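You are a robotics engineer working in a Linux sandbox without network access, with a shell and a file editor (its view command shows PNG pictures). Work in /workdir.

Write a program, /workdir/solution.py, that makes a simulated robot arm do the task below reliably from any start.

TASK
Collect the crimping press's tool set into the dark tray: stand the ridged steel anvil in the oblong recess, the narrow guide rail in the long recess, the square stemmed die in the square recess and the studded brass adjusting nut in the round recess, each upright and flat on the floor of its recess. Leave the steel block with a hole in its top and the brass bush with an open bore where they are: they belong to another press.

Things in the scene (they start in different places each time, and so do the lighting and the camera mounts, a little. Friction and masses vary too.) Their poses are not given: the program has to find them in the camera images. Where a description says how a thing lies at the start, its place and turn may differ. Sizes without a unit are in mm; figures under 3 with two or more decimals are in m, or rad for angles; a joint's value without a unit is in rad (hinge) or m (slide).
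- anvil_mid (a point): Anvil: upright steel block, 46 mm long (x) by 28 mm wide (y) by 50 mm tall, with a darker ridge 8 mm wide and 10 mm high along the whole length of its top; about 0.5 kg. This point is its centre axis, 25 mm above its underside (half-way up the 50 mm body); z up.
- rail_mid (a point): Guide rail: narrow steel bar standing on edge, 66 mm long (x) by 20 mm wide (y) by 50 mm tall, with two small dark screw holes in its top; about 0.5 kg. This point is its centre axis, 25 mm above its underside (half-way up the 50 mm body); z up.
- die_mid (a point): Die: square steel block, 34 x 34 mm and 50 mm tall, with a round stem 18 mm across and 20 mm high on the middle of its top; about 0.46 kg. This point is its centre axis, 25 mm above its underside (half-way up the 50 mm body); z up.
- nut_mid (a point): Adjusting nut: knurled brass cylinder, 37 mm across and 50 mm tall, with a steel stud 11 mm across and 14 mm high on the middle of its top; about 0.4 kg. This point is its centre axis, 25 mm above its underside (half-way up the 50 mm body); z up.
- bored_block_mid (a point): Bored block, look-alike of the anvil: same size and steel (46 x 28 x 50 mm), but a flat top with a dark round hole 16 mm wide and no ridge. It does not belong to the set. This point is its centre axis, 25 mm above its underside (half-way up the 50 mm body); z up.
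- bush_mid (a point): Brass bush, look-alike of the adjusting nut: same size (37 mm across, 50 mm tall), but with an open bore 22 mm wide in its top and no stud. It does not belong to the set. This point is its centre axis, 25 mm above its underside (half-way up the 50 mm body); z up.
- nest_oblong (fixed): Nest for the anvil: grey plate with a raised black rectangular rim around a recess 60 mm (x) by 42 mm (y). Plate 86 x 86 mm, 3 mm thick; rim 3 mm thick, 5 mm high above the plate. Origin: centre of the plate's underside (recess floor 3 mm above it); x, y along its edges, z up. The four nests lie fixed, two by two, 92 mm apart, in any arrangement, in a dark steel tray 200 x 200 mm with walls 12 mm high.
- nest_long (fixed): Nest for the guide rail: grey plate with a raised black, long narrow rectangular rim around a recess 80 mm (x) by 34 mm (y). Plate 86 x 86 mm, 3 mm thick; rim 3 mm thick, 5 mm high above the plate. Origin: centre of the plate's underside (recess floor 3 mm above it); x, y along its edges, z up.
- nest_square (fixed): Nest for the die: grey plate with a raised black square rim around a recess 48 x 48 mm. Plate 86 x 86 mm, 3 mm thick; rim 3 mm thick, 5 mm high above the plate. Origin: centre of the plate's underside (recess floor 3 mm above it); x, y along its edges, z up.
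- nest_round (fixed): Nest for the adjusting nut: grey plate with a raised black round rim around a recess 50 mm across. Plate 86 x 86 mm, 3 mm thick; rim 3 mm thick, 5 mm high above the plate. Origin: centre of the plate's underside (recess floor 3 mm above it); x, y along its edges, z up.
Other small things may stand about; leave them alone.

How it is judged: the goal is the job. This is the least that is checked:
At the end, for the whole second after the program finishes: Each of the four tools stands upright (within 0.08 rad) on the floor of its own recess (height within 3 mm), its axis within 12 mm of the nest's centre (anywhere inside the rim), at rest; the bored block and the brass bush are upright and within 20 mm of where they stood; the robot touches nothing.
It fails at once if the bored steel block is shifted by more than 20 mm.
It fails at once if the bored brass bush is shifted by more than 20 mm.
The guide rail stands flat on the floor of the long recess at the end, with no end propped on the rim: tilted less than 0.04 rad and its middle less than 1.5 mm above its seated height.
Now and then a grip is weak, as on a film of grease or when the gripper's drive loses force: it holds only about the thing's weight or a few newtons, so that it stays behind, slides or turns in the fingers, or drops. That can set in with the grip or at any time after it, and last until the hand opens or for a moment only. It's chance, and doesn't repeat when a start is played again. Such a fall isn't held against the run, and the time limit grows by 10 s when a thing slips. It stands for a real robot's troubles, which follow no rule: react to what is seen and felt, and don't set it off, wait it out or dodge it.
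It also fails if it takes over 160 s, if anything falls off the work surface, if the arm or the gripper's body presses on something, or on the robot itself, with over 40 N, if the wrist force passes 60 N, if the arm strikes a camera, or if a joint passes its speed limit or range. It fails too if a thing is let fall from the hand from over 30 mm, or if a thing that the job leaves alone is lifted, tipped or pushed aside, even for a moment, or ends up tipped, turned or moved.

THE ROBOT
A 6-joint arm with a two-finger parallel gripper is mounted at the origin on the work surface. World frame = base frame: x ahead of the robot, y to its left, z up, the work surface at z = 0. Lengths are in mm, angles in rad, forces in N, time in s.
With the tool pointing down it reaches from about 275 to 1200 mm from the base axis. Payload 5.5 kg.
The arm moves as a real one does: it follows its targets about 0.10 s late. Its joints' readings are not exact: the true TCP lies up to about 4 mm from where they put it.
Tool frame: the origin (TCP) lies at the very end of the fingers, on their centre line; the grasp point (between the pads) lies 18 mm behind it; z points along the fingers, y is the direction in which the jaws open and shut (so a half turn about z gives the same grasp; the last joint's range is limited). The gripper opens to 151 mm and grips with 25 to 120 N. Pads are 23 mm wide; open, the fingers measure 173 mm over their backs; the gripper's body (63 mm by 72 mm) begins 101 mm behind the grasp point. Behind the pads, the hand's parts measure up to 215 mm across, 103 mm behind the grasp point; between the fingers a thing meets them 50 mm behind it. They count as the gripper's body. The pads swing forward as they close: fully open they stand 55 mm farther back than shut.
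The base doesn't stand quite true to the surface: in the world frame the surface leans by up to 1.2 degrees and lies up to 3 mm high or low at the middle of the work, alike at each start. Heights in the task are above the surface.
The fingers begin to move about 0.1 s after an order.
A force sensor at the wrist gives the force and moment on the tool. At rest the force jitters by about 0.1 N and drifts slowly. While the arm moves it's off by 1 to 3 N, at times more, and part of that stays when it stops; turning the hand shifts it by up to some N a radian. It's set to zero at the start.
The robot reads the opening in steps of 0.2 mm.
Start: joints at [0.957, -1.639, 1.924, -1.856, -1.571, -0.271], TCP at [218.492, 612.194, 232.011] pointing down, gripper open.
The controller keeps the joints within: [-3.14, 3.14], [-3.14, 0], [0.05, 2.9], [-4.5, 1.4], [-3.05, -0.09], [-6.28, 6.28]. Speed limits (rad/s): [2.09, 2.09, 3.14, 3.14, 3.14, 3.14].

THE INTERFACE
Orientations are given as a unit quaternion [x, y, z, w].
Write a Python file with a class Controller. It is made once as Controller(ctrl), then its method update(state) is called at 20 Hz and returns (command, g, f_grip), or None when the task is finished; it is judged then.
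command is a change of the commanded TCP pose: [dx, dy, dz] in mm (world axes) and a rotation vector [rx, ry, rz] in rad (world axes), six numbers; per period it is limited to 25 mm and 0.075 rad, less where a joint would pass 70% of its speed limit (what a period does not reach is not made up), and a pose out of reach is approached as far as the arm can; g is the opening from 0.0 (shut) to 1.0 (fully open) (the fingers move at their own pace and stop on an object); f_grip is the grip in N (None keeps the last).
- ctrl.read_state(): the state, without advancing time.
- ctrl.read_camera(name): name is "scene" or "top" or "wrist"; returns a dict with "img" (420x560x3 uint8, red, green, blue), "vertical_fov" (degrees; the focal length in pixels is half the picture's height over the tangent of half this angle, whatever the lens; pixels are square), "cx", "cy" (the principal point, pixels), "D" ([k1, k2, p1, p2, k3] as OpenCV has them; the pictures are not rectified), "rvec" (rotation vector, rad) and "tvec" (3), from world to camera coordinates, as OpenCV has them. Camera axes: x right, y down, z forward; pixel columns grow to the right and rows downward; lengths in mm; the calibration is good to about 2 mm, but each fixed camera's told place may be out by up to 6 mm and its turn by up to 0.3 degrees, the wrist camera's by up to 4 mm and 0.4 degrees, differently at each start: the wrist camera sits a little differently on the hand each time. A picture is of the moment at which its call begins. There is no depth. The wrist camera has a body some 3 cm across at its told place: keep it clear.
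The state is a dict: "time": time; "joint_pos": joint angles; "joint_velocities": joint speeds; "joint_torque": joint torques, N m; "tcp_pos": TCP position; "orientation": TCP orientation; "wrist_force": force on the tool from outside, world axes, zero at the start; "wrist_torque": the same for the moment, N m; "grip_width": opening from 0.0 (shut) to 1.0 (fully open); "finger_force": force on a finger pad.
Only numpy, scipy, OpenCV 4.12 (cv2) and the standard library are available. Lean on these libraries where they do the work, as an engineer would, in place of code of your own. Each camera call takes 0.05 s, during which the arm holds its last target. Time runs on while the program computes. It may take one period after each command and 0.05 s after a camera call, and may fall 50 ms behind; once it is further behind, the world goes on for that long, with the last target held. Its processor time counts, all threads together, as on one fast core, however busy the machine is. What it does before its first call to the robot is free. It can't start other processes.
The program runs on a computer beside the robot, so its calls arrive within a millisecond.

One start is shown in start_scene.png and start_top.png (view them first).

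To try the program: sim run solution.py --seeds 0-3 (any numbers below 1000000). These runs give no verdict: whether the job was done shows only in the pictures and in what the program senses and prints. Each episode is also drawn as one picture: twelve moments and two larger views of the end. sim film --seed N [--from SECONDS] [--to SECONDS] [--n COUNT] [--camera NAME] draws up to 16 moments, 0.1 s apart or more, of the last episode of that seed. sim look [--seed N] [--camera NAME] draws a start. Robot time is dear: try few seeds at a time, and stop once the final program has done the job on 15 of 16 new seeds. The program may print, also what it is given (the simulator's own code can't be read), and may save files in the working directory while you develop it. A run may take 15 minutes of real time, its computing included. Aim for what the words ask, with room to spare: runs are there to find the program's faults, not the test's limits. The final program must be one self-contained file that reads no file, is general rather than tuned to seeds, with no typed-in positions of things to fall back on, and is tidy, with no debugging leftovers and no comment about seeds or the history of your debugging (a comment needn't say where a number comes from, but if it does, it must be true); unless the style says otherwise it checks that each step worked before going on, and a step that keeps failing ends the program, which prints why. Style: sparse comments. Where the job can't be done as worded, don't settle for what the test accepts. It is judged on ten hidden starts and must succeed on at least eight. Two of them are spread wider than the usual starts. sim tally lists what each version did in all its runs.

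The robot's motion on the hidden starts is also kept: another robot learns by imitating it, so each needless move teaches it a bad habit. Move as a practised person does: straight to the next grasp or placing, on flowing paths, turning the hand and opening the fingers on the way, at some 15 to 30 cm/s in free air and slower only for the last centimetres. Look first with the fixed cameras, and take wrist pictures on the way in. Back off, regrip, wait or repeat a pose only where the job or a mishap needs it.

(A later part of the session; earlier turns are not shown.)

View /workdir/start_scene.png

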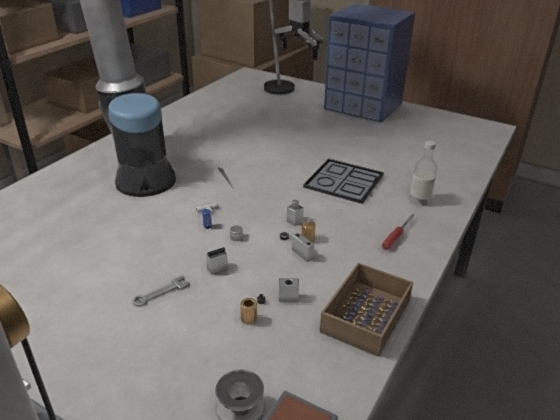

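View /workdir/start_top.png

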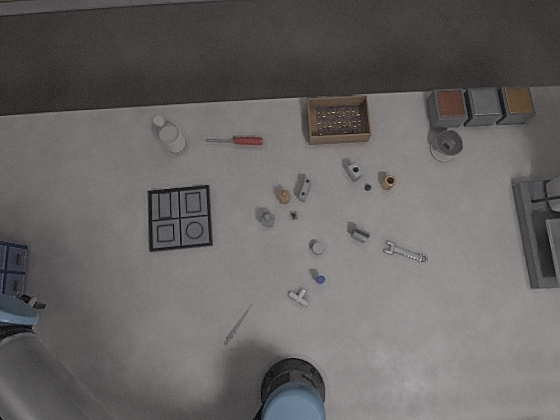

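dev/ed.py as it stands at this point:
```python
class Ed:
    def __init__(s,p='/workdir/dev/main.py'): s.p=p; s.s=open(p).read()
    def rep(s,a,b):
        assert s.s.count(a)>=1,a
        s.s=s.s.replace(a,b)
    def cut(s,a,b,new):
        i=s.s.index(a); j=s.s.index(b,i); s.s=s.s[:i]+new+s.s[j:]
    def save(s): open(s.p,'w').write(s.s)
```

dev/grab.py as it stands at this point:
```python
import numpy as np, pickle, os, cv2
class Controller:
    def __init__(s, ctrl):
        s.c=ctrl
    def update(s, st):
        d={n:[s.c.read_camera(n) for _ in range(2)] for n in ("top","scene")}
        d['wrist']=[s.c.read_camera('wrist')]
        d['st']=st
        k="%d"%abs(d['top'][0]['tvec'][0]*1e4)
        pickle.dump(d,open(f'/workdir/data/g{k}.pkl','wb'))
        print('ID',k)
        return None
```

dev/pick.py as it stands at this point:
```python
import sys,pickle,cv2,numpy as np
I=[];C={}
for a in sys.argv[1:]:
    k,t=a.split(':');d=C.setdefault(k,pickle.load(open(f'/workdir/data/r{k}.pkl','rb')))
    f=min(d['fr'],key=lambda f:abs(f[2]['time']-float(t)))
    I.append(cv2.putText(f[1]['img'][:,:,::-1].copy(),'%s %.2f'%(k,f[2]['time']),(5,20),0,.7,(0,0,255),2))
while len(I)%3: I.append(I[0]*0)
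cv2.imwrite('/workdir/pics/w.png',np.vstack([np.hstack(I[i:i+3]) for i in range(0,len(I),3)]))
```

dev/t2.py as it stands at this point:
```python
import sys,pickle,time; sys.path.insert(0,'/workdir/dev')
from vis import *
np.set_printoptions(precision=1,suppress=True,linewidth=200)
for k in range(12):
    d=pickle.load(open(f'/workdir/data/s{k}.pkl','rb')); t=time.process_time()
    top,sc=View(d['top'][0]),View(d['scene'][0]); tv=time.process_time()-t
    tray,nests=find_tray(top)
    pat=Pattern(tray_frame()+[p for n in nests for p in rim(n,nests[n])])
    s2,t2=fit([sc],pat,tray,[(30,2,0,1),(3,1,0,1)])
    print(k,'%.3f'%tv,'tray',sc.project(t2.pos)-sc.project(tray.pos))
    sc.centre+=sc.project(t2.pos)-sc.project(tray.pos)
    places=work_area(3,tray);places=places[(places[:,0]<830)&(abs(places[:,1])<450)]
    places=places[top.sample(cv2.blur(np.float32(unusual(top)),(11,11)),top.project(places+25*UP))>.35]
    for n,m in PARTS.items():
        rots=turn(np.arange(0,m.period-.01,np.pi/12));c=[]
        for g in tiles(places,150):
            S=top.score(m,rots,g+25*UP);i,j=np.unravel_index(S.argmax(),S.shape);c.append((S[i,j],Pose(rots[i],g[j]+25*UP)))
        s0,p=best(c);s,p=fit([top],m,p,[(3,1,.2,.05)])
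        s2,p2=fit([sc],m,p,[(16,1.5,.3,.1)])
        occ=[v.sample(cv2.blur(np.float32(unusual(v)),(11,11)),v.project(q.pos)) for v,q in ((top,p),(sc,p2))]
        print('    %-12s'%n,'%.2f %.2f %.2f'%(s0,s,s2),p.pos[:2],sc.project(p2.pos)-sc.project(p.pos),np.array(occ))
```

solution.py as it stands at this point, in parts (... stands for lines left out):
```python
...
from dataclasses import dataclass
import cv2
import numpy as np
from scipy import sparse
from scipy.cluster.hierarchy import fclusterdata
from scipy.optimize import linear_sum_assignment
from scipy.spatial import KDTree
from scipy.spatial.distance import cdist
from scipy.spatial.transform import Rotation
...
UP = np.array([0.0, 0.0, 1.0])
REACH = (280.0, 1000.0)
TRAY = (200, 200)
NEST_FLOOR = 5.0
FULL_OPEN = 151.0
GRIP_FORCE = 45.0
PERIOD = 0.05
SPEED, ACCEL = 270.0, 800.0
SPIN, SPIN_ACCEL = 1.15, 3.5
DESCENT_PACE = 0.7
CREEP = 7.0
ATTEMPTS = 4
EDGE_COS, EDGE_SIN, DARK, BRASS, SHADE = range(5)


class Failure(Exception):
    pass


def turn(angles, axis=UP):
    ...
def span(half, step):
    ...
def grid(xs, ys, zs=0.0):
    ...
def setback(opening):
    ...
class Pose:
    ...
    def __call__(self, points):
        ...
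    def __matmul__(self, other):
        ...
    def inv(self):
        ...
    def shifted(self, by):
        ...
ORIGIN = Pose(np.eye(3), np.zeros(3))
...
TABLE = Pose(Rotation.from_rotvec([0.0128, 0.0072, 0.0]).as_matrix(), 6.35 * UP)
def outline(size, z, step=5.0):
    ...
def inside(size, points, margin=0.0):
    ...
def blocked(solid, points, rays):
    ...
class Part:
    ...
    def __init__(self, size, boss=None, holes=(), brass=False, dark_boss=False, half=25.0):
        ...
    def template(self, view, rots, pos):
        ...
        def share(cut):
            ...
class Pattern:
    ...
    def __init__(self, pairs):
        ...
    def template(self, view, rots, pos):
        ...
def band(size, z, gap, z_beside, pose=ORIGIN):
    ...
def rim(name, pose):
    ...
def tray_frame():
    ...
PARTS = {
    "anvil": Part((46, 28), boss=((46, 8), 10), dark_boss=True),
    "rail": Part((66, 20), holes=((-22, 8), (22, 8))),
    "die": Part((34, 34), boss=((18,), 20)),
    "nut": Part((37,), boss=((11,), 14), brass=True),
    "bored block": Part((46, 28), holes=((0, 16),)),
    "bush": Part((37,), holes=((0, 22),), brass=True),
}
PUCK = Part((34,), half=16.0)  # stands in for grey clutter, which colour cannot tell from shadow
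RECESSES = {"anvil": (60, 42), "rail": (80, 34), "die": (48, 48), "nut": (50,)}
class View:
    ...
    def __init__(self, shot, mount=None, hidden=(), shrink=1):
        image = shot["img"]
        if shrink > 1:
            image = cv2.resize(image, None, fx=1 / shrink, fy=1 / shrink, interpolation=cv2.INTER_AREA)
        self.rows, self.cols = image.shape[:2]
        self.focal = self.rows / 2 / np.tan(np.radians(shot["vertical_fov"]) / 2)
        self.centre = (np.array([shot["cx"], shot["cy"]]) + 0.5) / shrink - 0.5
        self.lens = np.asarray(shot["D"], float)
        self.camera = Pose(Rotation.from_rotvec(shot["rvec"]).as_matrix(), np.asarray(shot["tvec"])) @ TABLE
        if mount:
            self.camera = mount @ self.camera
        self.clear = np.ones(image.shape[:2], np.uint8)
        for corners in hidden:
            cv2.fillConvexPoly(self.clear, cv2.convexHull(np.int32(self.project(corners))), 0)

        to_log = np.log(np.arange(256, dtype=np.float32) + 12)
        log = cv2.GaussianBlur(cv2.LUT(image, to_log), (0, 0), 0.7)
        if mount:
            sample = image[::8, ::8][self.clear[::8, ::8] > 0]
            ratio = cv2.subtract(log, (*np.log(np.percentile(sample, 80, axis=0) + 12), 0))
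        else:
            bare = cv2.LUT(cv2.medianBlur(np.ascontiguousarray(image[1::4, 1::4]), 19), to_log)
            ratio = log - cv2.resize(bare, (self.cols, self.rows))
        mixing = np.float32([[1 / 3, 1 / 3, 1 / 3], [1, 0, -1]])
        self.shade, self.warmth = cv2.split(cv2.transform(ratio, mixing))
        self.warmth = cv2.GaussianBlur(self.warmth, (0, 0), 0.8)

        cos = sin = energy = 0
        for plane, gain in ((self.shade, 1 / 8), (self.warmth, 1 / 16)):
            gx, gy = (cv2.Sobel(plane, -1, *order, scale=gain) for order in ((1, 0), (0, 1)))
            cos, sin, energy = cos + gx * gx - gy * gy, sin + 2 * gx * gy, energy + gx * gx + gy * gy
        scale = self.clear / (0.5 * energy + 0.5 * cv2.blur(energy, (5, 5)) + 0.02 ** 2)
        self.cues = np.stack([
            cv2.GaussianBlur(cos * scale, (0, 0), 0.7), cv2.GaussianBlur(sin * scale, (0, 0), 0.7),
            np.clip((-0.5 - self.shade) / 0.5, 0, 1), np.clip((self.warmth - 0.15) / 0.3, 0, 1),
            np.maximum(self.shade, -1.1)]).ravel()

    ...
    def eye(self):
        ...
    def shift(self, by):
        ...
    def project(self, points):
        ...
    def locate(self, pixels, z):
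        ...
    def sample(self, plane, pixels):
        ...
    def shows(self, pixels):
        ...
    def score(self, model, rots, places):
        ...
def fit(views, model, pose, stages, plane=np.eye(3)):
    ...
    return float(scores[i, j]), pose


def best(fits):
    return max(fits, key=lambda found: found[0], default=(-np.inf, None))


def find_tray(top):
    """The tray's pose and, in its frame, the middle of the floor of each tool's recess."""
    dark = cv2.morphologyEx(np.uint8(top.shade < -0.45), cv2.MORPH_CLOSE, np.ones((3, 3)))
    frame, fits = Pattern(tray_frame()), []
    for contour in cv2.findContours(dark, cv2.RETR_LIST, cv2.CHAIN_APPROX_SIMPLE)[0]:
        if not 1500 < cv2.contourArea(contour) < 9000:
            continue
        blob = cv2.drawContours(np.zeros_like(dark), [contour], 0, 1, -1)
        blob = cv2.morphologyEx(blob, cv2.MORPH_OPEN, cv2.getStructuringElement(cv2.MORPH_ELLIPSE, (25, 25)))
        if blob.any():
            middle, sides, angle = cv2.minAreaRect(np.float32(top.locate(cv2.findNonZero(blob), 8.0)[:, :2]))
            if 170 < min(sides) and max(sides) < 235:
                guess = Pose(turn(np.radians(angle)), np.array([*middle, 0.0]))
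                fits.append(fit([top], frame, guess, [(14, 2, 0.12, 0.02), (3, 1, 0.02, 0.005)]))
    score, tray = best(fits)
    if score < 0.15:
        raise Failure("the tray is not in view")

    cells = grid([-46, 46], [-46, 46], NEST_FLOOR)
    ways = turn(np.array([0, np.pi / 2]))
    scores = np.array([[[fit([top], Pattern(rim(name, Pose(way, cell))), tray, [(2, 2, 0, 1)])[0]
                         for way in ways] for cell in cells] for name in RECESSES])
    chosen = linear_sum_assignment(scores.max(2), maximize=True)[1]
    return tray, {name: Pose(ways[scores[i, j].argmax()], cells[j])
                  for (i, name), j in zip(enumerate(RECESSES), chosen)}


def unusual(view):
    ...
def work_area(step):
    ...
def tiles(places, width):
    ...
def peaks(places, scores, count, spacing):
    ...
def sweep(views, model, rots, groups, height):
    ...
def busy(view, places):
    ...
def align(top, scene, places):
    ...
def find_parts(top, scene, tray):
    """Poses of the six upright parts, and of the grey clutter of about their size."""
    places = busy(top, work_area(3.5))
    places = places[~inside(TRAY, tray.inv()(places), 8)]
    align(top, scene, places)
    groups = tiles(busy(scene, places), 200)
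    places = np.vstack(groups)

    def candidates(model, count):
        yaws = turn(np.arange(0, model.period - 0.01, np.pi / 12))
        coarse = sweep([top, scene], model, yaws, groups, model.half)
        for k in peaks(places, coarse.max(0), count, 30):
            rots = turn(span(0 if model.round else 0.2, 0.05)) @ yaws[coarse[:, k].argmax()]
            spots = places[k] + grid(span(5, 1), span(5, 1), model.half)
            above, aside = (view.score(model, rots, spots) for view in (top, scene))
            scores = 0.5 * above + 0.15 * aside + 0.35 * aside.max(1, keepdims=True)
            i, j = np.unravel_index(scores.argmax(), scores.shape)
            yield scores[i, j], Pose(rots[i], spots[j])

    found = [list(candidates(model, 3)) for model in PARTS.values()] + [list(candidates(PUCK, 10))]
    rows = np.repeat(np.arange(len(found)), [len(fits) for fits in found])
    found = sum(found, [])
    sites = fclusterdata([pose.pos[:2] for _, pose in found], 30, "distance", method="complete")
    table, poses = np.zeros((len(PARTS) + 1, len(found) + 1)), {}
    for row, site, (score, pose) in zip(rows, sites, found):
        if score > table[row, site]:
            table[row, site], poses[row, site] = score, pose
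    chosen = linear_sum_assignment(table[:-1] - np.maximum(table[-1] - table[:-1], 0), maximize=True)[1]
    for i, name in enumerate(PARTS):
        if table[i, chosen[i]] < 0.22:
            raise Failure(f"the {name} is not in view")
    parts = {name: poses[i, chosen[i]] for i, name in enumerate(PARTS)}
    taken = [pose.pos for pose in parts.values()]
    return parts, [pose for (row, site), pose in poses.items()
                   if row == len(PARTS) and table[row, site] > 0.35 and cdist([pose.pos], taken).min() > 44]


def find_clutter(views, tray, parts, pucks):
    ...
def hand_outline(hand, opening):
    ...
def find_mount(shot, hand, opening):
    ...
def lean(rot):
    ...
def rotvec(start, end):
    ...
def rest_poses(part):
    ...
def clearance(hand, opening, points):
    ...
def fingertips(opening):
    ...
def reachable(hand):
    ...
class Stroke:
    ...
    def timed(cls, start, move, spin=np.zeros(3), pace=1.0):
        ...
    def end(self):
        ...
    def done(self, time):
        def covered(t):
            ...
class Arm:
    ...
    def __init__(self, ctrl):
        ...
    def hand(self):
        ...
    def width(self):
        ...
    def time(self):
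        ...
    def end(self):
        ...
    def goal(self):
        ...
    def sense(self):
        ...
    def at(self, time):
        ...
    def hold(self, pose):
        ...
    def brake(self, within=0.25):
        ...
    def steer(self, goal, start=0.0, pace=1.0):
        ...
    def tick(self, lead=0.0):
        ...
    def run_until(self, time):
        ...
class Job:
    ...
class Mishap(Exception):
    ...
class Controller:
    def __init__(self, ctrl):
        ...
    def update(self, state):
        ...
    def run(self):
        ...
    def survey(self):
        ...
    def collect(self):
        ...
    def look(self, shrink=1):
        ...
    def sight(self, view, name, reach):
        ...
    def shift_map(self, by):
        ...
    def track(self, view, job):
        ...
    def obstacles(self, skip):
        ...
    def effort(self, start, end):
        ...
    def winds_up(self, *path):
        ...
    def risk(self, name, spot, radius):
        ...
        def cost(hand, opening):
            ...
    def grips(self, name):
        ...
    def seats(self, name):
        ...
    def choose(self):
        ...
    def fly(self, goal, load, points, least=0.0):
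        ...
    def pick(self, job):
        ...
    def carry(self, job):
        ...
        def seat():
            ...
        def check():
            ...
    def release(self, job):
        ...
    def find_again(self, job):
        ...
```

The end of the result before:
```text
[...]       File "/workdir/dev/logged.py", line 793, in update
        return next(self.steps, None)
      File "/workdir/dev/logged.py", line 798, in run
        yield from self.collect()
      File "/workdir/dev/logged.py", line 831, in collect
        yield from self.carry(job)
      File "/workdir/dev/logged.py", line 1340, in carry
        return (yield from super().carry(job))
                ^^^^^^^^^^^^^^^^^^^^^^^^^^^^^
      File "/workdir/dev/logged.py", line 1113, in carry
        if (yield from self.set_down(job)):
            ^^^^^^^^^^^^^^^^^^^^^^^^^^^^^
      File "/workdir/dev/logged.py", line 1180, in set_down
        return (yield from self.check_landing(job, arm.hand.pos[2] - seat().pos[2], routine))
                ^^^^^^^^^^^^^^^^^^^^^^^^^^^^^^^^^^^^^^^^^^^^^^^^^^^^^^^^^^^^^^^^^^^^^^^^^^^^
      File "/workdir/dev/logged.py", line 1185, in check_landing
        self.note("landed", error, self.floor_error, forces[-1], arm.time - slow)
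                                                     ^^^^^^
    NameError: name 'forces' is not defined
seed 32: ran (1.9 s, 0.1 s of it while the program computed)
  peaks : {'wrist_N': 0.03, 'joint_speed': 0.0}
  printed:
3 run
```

```bash
cd /workdir; tail -8 out.txt; sed -i 's/self.floor_error, forces\[-1\], arm.time - slow)/self.floor_error)/' dev/main.py; cd dev; python3 -c "
from main import *
import pickle
d=pickle.load(open('/workdir/data/r32.pkl','rb'));v=View(d['fr'][0][1]);im=d['fr'][0][1]['img'][:,:,::-1].copy();b=im.copy();b[v.shade<-.45]=(0,0,255)
cv2.imwrite('/workdir/pics/w.png',cv2.resize(np.hstack([im,b]),None,fx=1.7,fy=1.7))"
```

View /workdir/pics/w.png

```text
  peaks (forces smoothed over 0.04 s; joint_speed as a share of its limit): {'wrist_N': 0.03, 'joint_speed': 0.0}
  printed:
    Stopped: the tray is not in view.
    ID 150102
seed 30 drawn, picture: /workdir/pics/film_50_30.png
seed 31 drawn, picture: /workdir/pics/film_50_31.png
seed 32 drawn, picture: /workdir/pics/film_50_32.png
3 run
```

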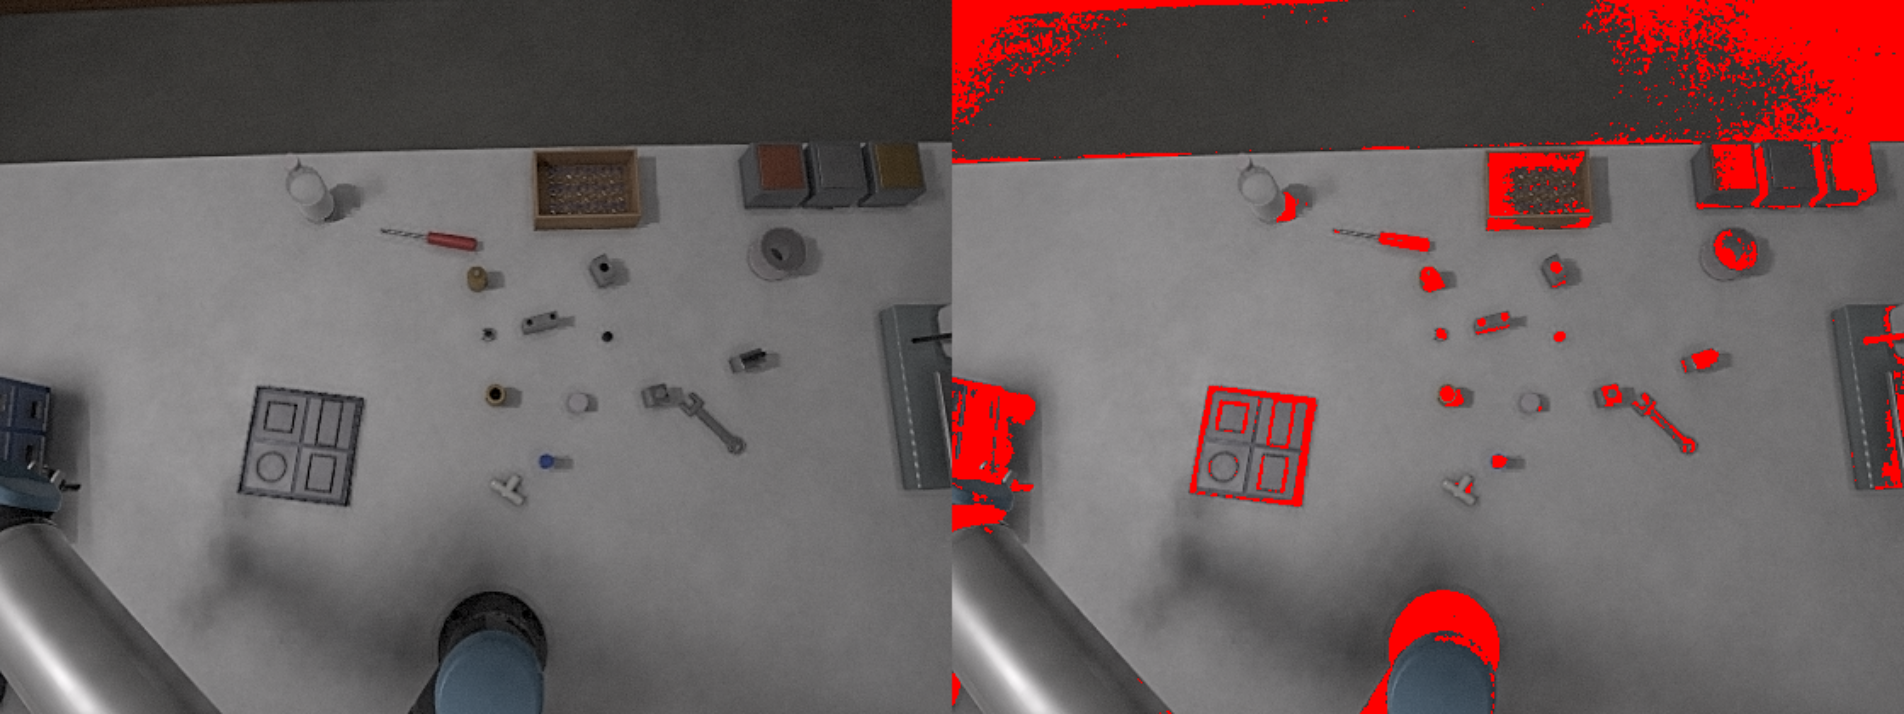

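```bash
cd /workdir; PYTHONPATH=dev python3 - <<'E'
from ed import Ed
e=Ed()
e.cut("def find_tray","        raise Failure(\"the tray",'''def tray_guesses(top):
    """Poses of tray-sized squares, at several thresholds because glare can lighten the walls."""
    disc = cv2.getStructuringElement(cv2.MORPH_ELLIPSE, (25, 25))
    for mask in [top.shade < level for level in (-0.6, -0.45, -0.3, -0.18)] + [unusual(top)]:
        mask = cv2.morphologyEx(np.uint8(mask), cv2.MORPH_CLOSE, np.ones((3, 3)))
        for contour in cv2.findContours(mask, cv2.RETR_LIST, cv2.CHAIN_APPROX_SIMPLE)[0]:
            if not 1500 < cv2.contourArea(contour) < 9000:
                continue
            blob = cv2.morphologyEx(cv2.drawContours(np.zeros_like(mask), [contour], 0, 1, -1), cv2.MORPH_OPEN, disc)
            if blob.any():
                middle, sides, angle = cv2.minAreaRect(np.float32(top.locate(cv2.findNonZero(blob), 8.0)[:, :2]))
                if 170 < min(sides) and max(sides) < 235:
                    yield Pose(turn(np.radians(angle)), np.array([*middle, 0.0]))


def find_tray(top):
    """The tray's pose and, in its frame, the middle of the floor of each tool's recess."""
    frame, stages = Pattern(tray_frame()), [(14, 2, 0.12, 0.02), (3, 1, 0.02, 0.005)]
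    score, tray = best(fit([top], frame, guess, stages) for guess in tray_guesses(top))
    DEBUG["tray"] = score
    if score < 0.08:
''')
e.save()
E
sim run dev/grab.py --seeds 100-128 > out.txt; awk '/^seed .*:/{s=$2; sub(":","",s)} /ID/{print "mv data/g"$2".pkl data/s"s".pkl"}' out.txt | sh
cat > dev/t8.py <<'E'
from main import *
import pickle
np.set_printoptions(precision=2,suppress=True,linewidth=200)
COL=[(0,0,255),(0,255,0),(255,0,0),(0,255,255),(255,0,255),(255,255,0)];I=[]
for k in [32]+list(range(100,129)):
  if k==32: d=pickle.load(open('/workdir/data/r32.pkl','rb'));sh=[f[1] for f in d['fr']];st=d['fr'][0][2]
  else: d=pickle.load(open(f'/workdir/data/s{k}.pkl','rb'));sh=[d[n][0] for n in ('top','scene','wrist')];st=d['st']
  top,sc=View(sh[0]),View(sh[1]);tray,nests=find_tray(top);p,_,pk=find_parts(top,sc,tray)
  find_mount(sh[2],TABLE.inv()@Pose(Rotation.from_quat(st['orientation']).as_matrix(),st['tcp_pos']))
  T=DEBUG['table'];c=DEBUG['chosen'];T=T[:-1]-np.maximum(T[-1]-T[:-1],0);v=T[range(6),c].copy();T[:,c]=0;print(k,'%.2f'%DEBUG['tray'],v,T.max(1),'%.2f'%DEBUG['mount'][0],DEBUG['mount'][1])
  im=cv2.resize(sh[0]['img'][:,:,::-1],None,fx=1.9,fy=1.9,interpolation=2)
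  for (n,q),c in zip(p.items(),COL):
    P=q(outline(np.add(PARTS[n].size,6),25,2)[0])
    if n in nests:P=np.vstack([P,(tray@nests[n])(outline(np.add(RECESSES[n],-8),3,2)[0])])
    for u in np.int32(top.project(P)*1.9+.95): im[u[1],u[0]]=c
  I.append(im[240:590,230:890])
for j in (0,1):cv2.imwrite('/workdir/pics/%s.png'%'wz'[j],np.vstack([np.hstack(I[i:i+3]) for i in range(15*j,15*j+15,3)]))
E
cd dev; OPENBLAS_NUM_THREADS=1 python3 t8.py
```

View /workdir/pics/w.png

View /workdir/pics/z.png

```text
32 0.42 [0.58 0.71 0.54 0.57 0.86 0.76] [0.   0.37 0.   0.24 0.   0.3 ] 0.58 [-1.48  0.04 -1.43]
100 0.42 [0.61 0.59 0.64 0.56 0.74 0.81] [0.21 0.49 0.35 0.   0.   0.  ] 0.53 [-3.48  0.44 -0.71]
101 0.67 [0.55 0.73 0.45 0.55 0.76 0.77] [0.2  0.33 0.   0.18 0.   0.28] 0.46 [-1.98  1.04 -1.43]
102 0.60 [0.65 0.7  0.43 0.47 0.9  0.82] [0.   0.42 0.   0.15 0.   0.  ] 0.43 [0.5  0.   2.86]
103 0.66 [0.59 0.73 0.54 0.54 0.77 0.9 ] [0.24 0.28 0.01 0.17 0.   0.29] 0.55 [-3.   2.5  0. ]
104 0.58 [0.62 0.76 0.4  0.55 0.86 0.77] [0.   0.33 0.16 0.18 0.4  0.  ] 0.49 [-3.   -0.5  -1.43]
105 0.42 [0.67 0.72 0.44 0.43 0.82 0.73] [0.35 0.39 0.03 0.12 0.   0.  ] 0.54 [-0.5   4.   -0.71]
106 0.67 [0.6  0.72 0.45 0.57 0.84 0.74] [0.   0.32 0.22 0.16 0.48 0.27] 0.54 [-1.    0.5  -0.71]
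107 0.62 [0.59 0.64 0.51 0.56 0.76 0.78] [0.17 0.35 0.   0.14 0.49 0.23] 0.53 [-1.    1.5   1.43]
108 0.55 [0.64 0.72 0.45 0.49 0.77 0.76] [0.   0.4  0.   0.11 0.   0.  ] 0.45 [-4.5   0.    2.14]
109 0.68 [0.54 0.6  0.51 0.48 0.83 0.74] [0.   0.39 0.   0.16 0.   0.  ] 0.54 [-0.    4.5  -0.71]
110 0.61 [0.66 0.8  0.47 0.59 0.81 0.86] [0.   0.41 0.   0.14 0.   0.  ] 0.57 [-3.    0.4  -2.86]
111 0.67 [0.58 0.65 0.48 0.51 0.78 0.81] [0.   0.47 0.   0.18 0.   0.  ] 0.51 [-2.    1.   -0.71]
112 0.64 [0.52 0.68 0.24 0.45 0.78 0.71] [0.   0.42 0.2  0.13 0.   0.25] 0.51 [-0.98  2.54 -0.71]
113 0.57 [0.58 0.74 0.53 0.53 0.82 0.79] [0.   0.41 0.   0.22 0.   0.  ] 0.56 [ 2.02  1.54 -0.  ]
114 0.50 [0.64 0.74 0.48 0.53 0.73 0.76] [0.31 0.35 0.23 0.1  0.   0.23] 0.54 [-2.5   0.5   2.14]
115 0.51 [0.58 0.69 0.46 0.41 0.83 0.72] [0.   0.42 0.16 0.05 0.   0.  ] 0.52 [ 0.5  -0.    4.29]
116 0.51 [0.66 0.55 0.56 0.55 0.67 0.76] [0.   0.   0.26 0.13 0.   0.19] 0.45 [ 3.   -1.5   0.71]
117 0.62 [0.48 0.66 0.28 0.5  0.81 0.78] [0.   0.36 0.02 0.11 0.41 0.  ] 0.56 [0.   0.5  3.57]
118 0.66 [0.57 0.69 0.5  0.59 0.82 0.79] [0.   0.27 0.24 0.17 0.   0.  ] 0.50 [-1.   -0.5   1.43]
119 0.66 [0.62 0.74 0.45 0.59 0.86 0.82] [0.   0.33 0.   0.22 0.   0.32] 0.59 [-5.5   1.5  -2.14]
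120 0.70 [0.65 0.78 0.47 0.49 0.74 0.9 ] [0.   0.24 0.   0.17 0.   0.29] 0.47 [ 0.   -1.5   0.71]
121 0.47 [0.54 0.83 0.46 0.49 0.85 0.75] [0.3  0.36 0.   0.11 0.   0.  ] 0.54 [ 1.5   3.   -1.43]
122 0.33 [0.61 0.72 0.25 0.43 0.81 0.66] [0.37 0.38 0.18 0.12 0.   0.25] 0.51 [-2.5   1.    2.14]
123 0.59 [0.68 0.76 0.4  0.5  0.74 0.83] [0.34 0.39 0.05 0.1  0.   0.27] 0.53 [-1.52 -0.04 -2.14]
124 0.66 [0.61 0.7  0.5  0.5  0.79 0.75] [0.24 0.31 0.18 0.2  0.47 0.29] 0.62 [-3.1   0.6   0.71]
125 0.51 [0.54 0.53 0.5  0.54 0.71 0.76] [0.   0.23 0.18 0.11 0.   0.  ] 0.62 [-1.  2.  0.]
126 0.56 [0.59 0.64 0.22 0.51 0.76 0.8 ] [0.   0.41 0.   0.1  0.   0.26] 0.45 [-1.5 -0.5  0. ]
127 0.54 [0.47 0.63 0.41 0.51 0.84 0.78] [0.34 0.42 0.   0.12 0.   0.  ] 0.60 [-2.5  -1.    1.43]
128 0.76 [0.59 0.68 0.36 0.61 0.81 0.83] [0.28 0.21 0.   0.21 0.   0.  ] 0.48 [ 2.02  2.54 -0.  ]
```

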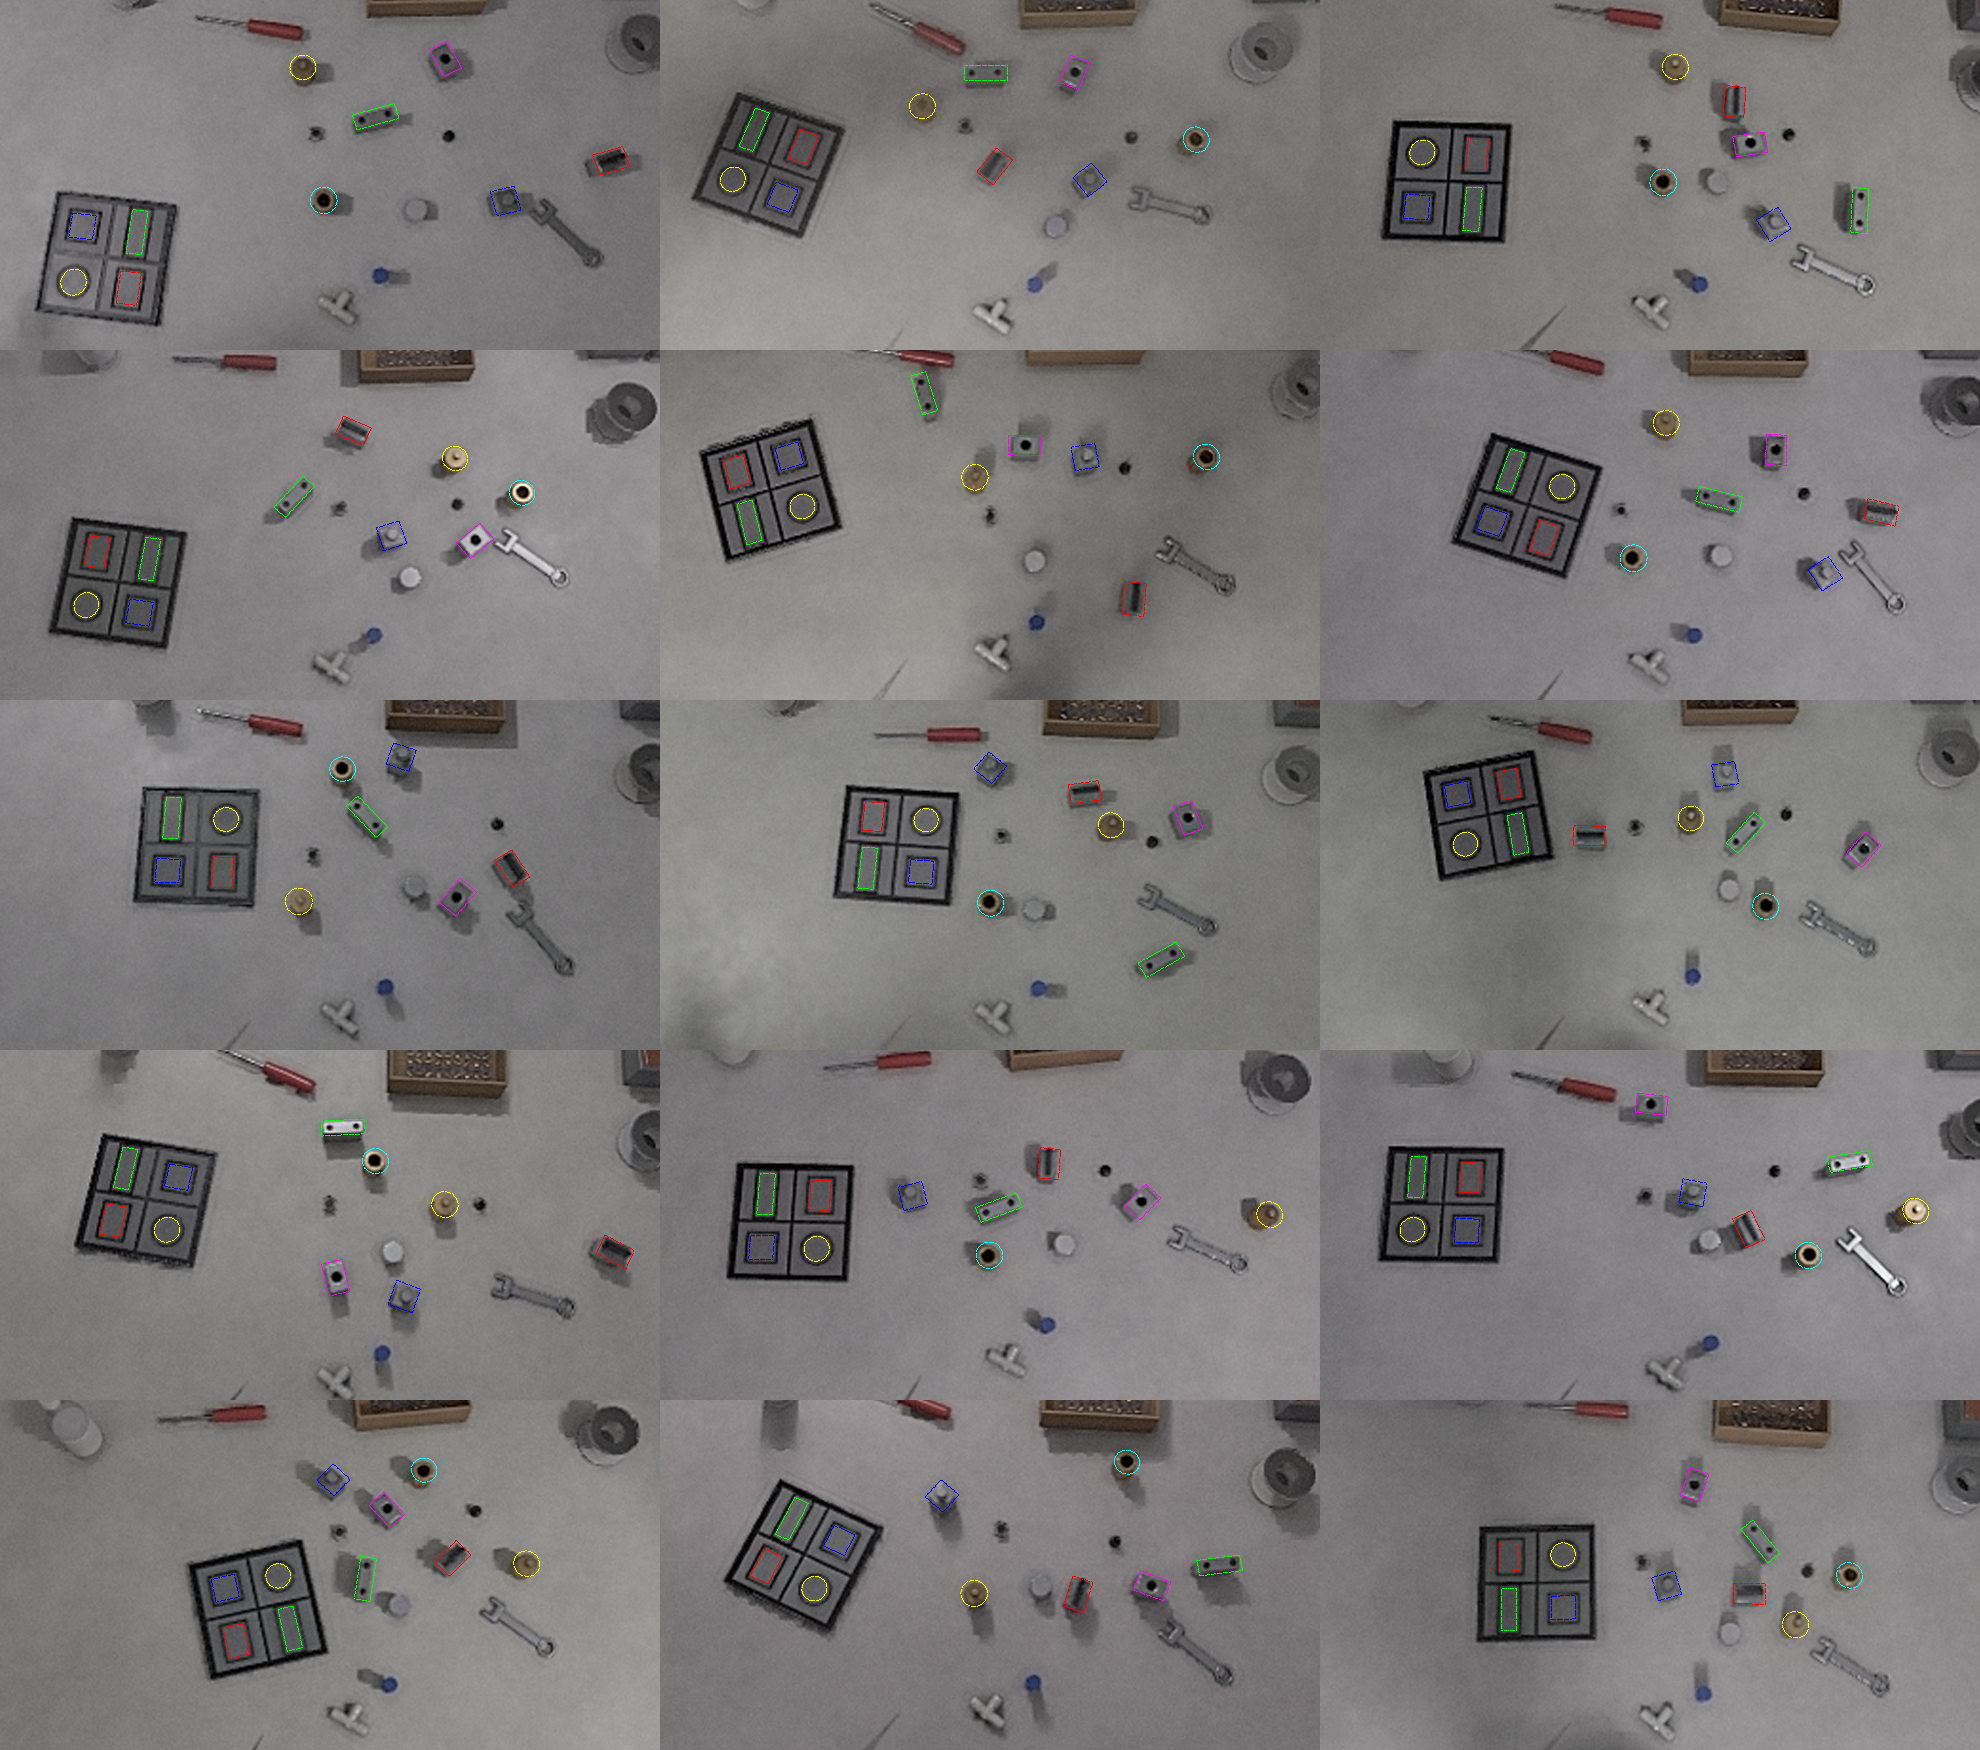

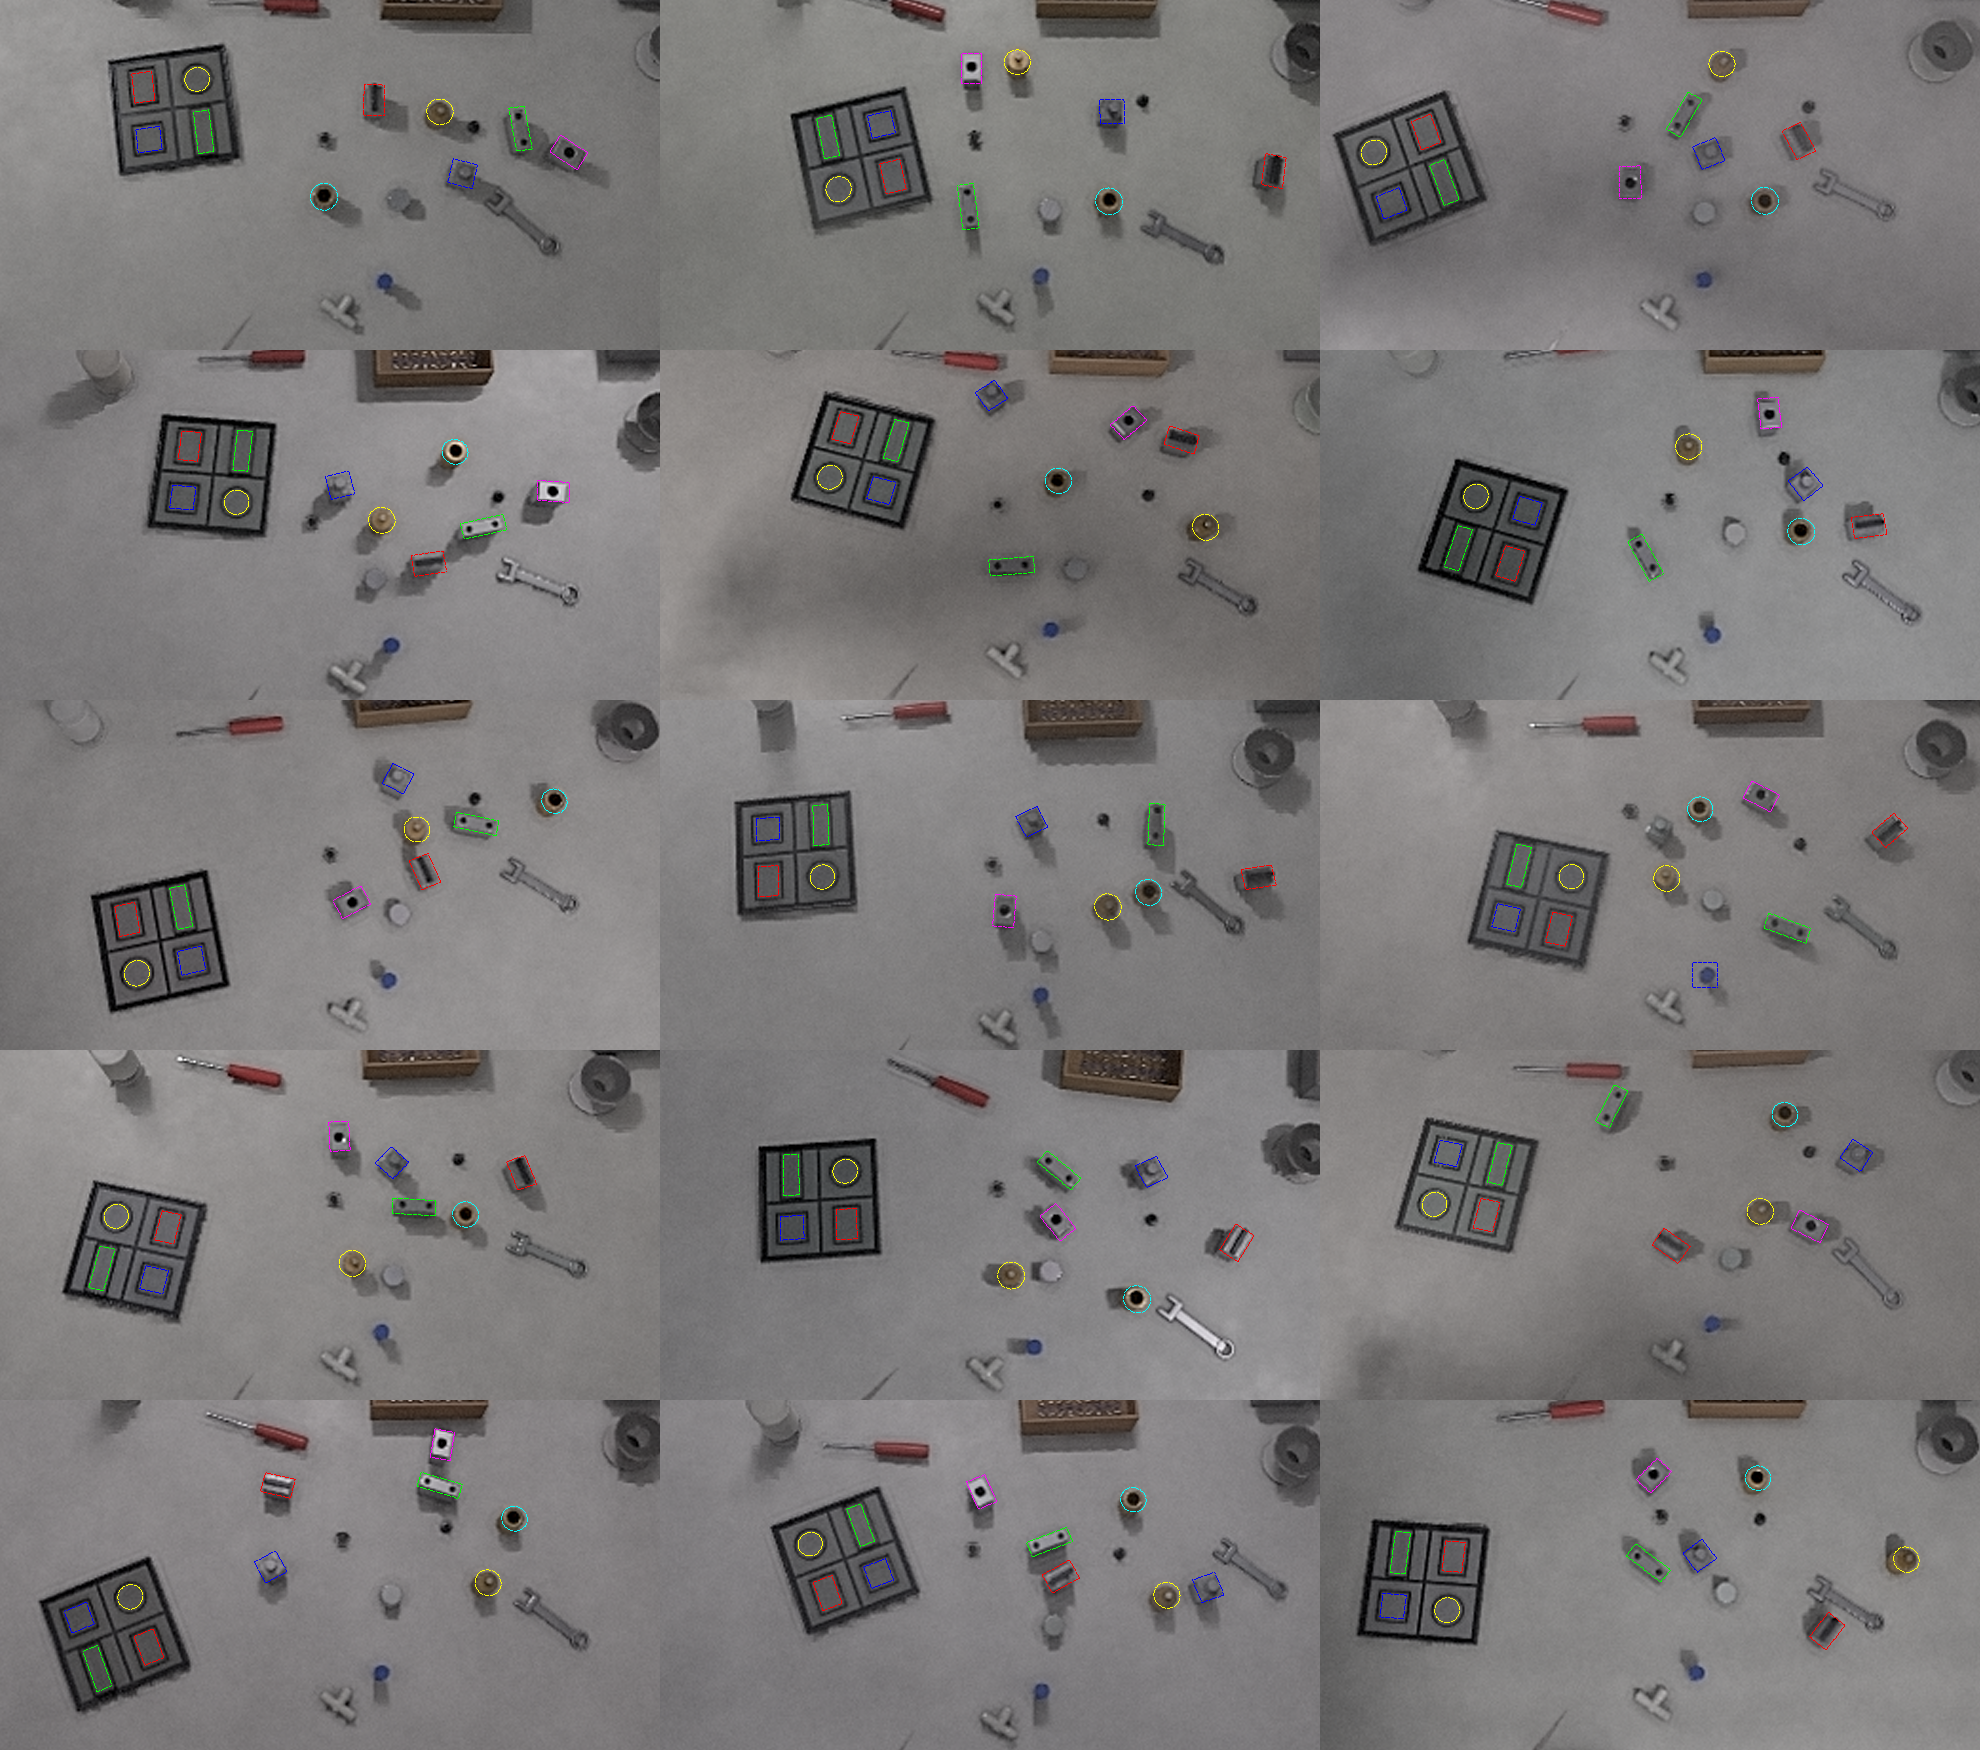

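```bash
cd /workdir; PYTHONPATH=dev python3 - <<'E'
from ed import Ed
e=Ed()
e.rep("BRASS, SHADE = range(5)","BRASS, TINT, SHADE = range(6)")
e.rep("(skin, BRASS, 0.4 if brass else -0.5)]","(skin, BRASS, 0.4) if brass else (skin, TINT, -0.5)]")
e.rep("        self.cues = np.stack([","        brass = np.clip((self.warmth - 0.12) / 0.2, 0, 1)\n        self.cues = np.stack([")
e.rep("dark, np.clip((self.warmth - 0.12) / 0.2, 0, 1),\n           ","dark, brass, brass + np.clip((-0.25 - self.warmth) / 0.2, 0, 1),")
e.rep("candidates(model, 3)","candidates(model, 4)")
e.save()
E
cat > dev/t9.py <<'E'
from main import *
import main,pickle,glob
from multiprocessing import Pool
np.set_printoptions(precision=2,suppress=True,linewidth=200)
def f(k):
  if 12<=k<100: d=pickle.load(open(f'/workdir/data/r{k}.pkl','rb'));sh=[f[1] for f in d['fr']]
  else: d=pickle.load(open(f'/workdir/data/s{k}.pkl','rb'));sh=[d[n][0] for n in ('top','scene','wrist')]
  top,sc=View(sh[0]),View(sh[1]);tray,nests=find_tray(top);p,_,pk=find_parts(top,sc,tray)
  T=DEBUG['table'].copy();c=DEBUG['chosen'];T[:,np.delete(c,2)]=0
  return '%d %s '%(k,p['die'].pos[:2].round())+' | '.join('%s%.2f/%.2f'%('*'*int(j==c[2]),T[2,j],T[6,j]) for j in np.argsort(-T[2])[:3] if T[2,j]>0)+'   best puck %.2f'%T[6].max()
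if __name__=='__main__':
  print('\n'.join(Pool(4).map(f,list(range(33))+list(range(100,129)))))
E
cd dev; OPENBLAS_NUM_THREADS=1 python3 t9.py
```

```text
0 [ 607. -226.] *0.51/0.36 | 0.30/0.75 | 0.30/0.36   best puck 0.75
1 [ 537. -397.] *0.59/0.39 | 0.31/0.68 | 0.30/0.40   best puck 0.68
2 [656. -28.] *0.44/0.32 | 0.30/0.57   best puck 0.57
3 [556.  19.] *0.42/0.29 | 0.30/0.65 | 0.25/0.32   best puck 0.65
4 [ 458. -209.] *0.53/0.45 | 0.30/0.62   best puck 0.62
5 [ 561. -185.] *0.62/0.52 | 0.32/0.28 | 0.27/0.64   best puck 0.64
6 [ 533. -164.] *0.50/0.37 | 0.31/0.68   best puck 0.68
7 [464. -80.] *0.41/0.42 | 0.28/0.29 | 0.22/0.46   best puck 0.46
8 [ 557. -200.] *0.47/0.46 | 0.24/0.60   best puck 0.60
9 [ 647. -203.] *0.61/0.48 | 0.30/0.34   best puck 0.55
10 [ 592. -202.] *0.53/0.38 | 0.33/0.73 | 0.31/0.41   best puck 0.73
11 [ 517. -326.] *0.49/0.00 | 0.31/0.63 | 0.25/0.33   best puck 0.63
12 [ 521. -209.] *0.41/0.38 | 0.28/0.62 | 0.25/0.45   best puck 0.62
13 [ 570. -134.] *0.44/0.39 | 0.27/0.55 | 0.22/0.00   best puck 0.55
14 [ 440. -124.] *0.39/0.34 | 0.25/0.41   best puck 0.43
15 [ 393. -212.] *0.46/0.31 | 0.34/0.85   best puck 0.85
16 [ 629. -339.] *0.44/0.38 | 0.26/0.60 | 0.23/0.39   best puck 0.60
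17 [ 520. -397.] *0.53/0.48 | 0.31/0.65   best puck 0.65
18 [585. -86.] *0.55/0.41 | 0.35/0.62   best puck 0.62
19 [ 353. -228.] *0.43/0.27 | 0.25/0.28 | 0.23/0.40   best puck 0.55
20 [682. -67.] *0.50/0.38 | 0.33/0.45 | 0.25/0.65   best puck 0.65
21 [ 665. -272.] *0.49/0.37 | 0.30/0.57 | 0.20/0.41   best puck 0.57
22 [ 624. -188.] *0.50/0.42 | 0.29/0.57 | 0.22/0.30   best puck 0.57
23 [668. -72.] *0.42/0.34 | 0.33/0.78 | 0.21/0.39   best puck 0.78
24 [555.  81.] *0.45/0.37 | 0.32/0.51   best puck 0.51
25 [516. -20.] *0.40/0.30 | 0.33/0.80 | 0.22/0.00   best puck 0.80
26 [510. -62.] *0.57/0.52 | 0.25/0.55   best puck 0.55
27 [ 433. -304.] *0.51/0.35 | 0.25/0.60   best puck 0.60
28 [ 654. -160.] *0.36/0.00 | 0.32/0.76 | 0.23/0.26   best puck 0.76
29 [589. -76.] *0.44/0.44 | 0.27/0.39   best puck 0.54
30 [416. -75.] *0.39/0.24 | 0.31/0.58 | 0.21/0.41   best puck 0.58
31 [553. -83.] *0.41/0.35 | 0.31/0.45 | 0.31/0.60   best puck 0.60
32 [ 431. -299.] *0.54/0.41 | 0.26/0.00   best puck 0.55
100 [ 483. -208.] *0.64/0.00 | 0.35/0.31 | 0.34/0.58   best puck 0.58
101 [ 425. -210.] *0.45/0.40 | 0.31/0.62 | 0.19/0.30   best puck 0.62
102 [ 486. -134.] *0.43/0.37 | 0.38/0.81 | 0.38/0.60   best puck 0.81
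103 [ 587. -179.] *0.54/0.37 | 0.32/0.62 | 0.23/0.00   best puck 0.62
104 [ 412. -309.] *0.40/0.39 | 0.30/0.69 | 0.23/0.39   best puck 0.69
105 [ 706. -116.] *0.44/0.33 | 0.31/0.58 | 0.30/0.49   best puck 0.58
106 [686. -14.] *0.45/0.34 | 0.28/0.63   best puck 0.63
107 [ 660. -174.] *0.51/0.33 | 0.31/0.71   best puck 0.71
108 [ 408. -138.] *0.45/0.45 | 0.29/0.69 | 0.22/0.32   best puck 0.69
109 [549.  80.] *0.51/0.49 | 0.31/0.67 | 0.23/0.41   best puck 0.67
110 [550. -74.] *0.47/0.33 | 0.29/0.63   best puck 0.63
111 [668. -57.] *0.48/0.31 | 0.28/0.62   best puck 0.62
112 [320. -95.] *0.27/0.30 | 0.27/0.56 | 0.24/0.00   best puck 0.56
113 [496. -31.] *0.53/0.50 | 0.28/0.61 | 0.25/0.31   best puck 0.61
114 [ 487. -235.] *0.48/0.36 | 0.34/0.67 | 0.23/0.00   best puck 0.67
115 [ 585. -219.] *0.46/0.27 | 0.29/0.42 | 0.27/0.58   best puck 0.58
116 [ 515. -115.] *0.56/0.44 | 0.32/0.80   best puck 0.80
117 [578. -26.] *0.34/0.40 | 0.33/0.64   best puck 0.64
118 [706.   2.] *0.50/0.43 | 0.32/0.36 | 0.31/0.70   best puck 0.70
119 [ 559. -251.] *0.45/0.41 | 0.31/0.66 | 0.23/0.34   best puck 0.66
120 [ 654. -164.] *0.47/0.36 | 0.31/0.63 | 0.21/0.39   best puck 0.63
121 [ 597. -108.] *0.46/0.33 | 0.20/0.57   best puck 0.57
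122 [557. -36.] 0.31/0.44 | 0.27/0.61 | *0.24/0.24   best puck 0.61
123 [ 602. -131.] *0.44/0.47 | 0.22/0.62 | 0.18/0.31   best puck 0.62
124 [ 636. -264.] *0.50/0.36 | 0.23/0.37 | 0.21/0.00   best puck 0.63
125 [ 581. -361.] *0.50/0.45 | 0.25/0.59   best puck 0.59
126 [495.  73.] 0.31/0.67 | *0.31/0.39 | 0.23/0.39   best puck 0.67
127 [ 473. -384.] *0.41/0.30 | 0.26/0.63   best puck 0.63
128 [ 511. -111.] *0.39/0.42 | 0.27/0.63 | 0.27/0.43   best puck 0.63
```

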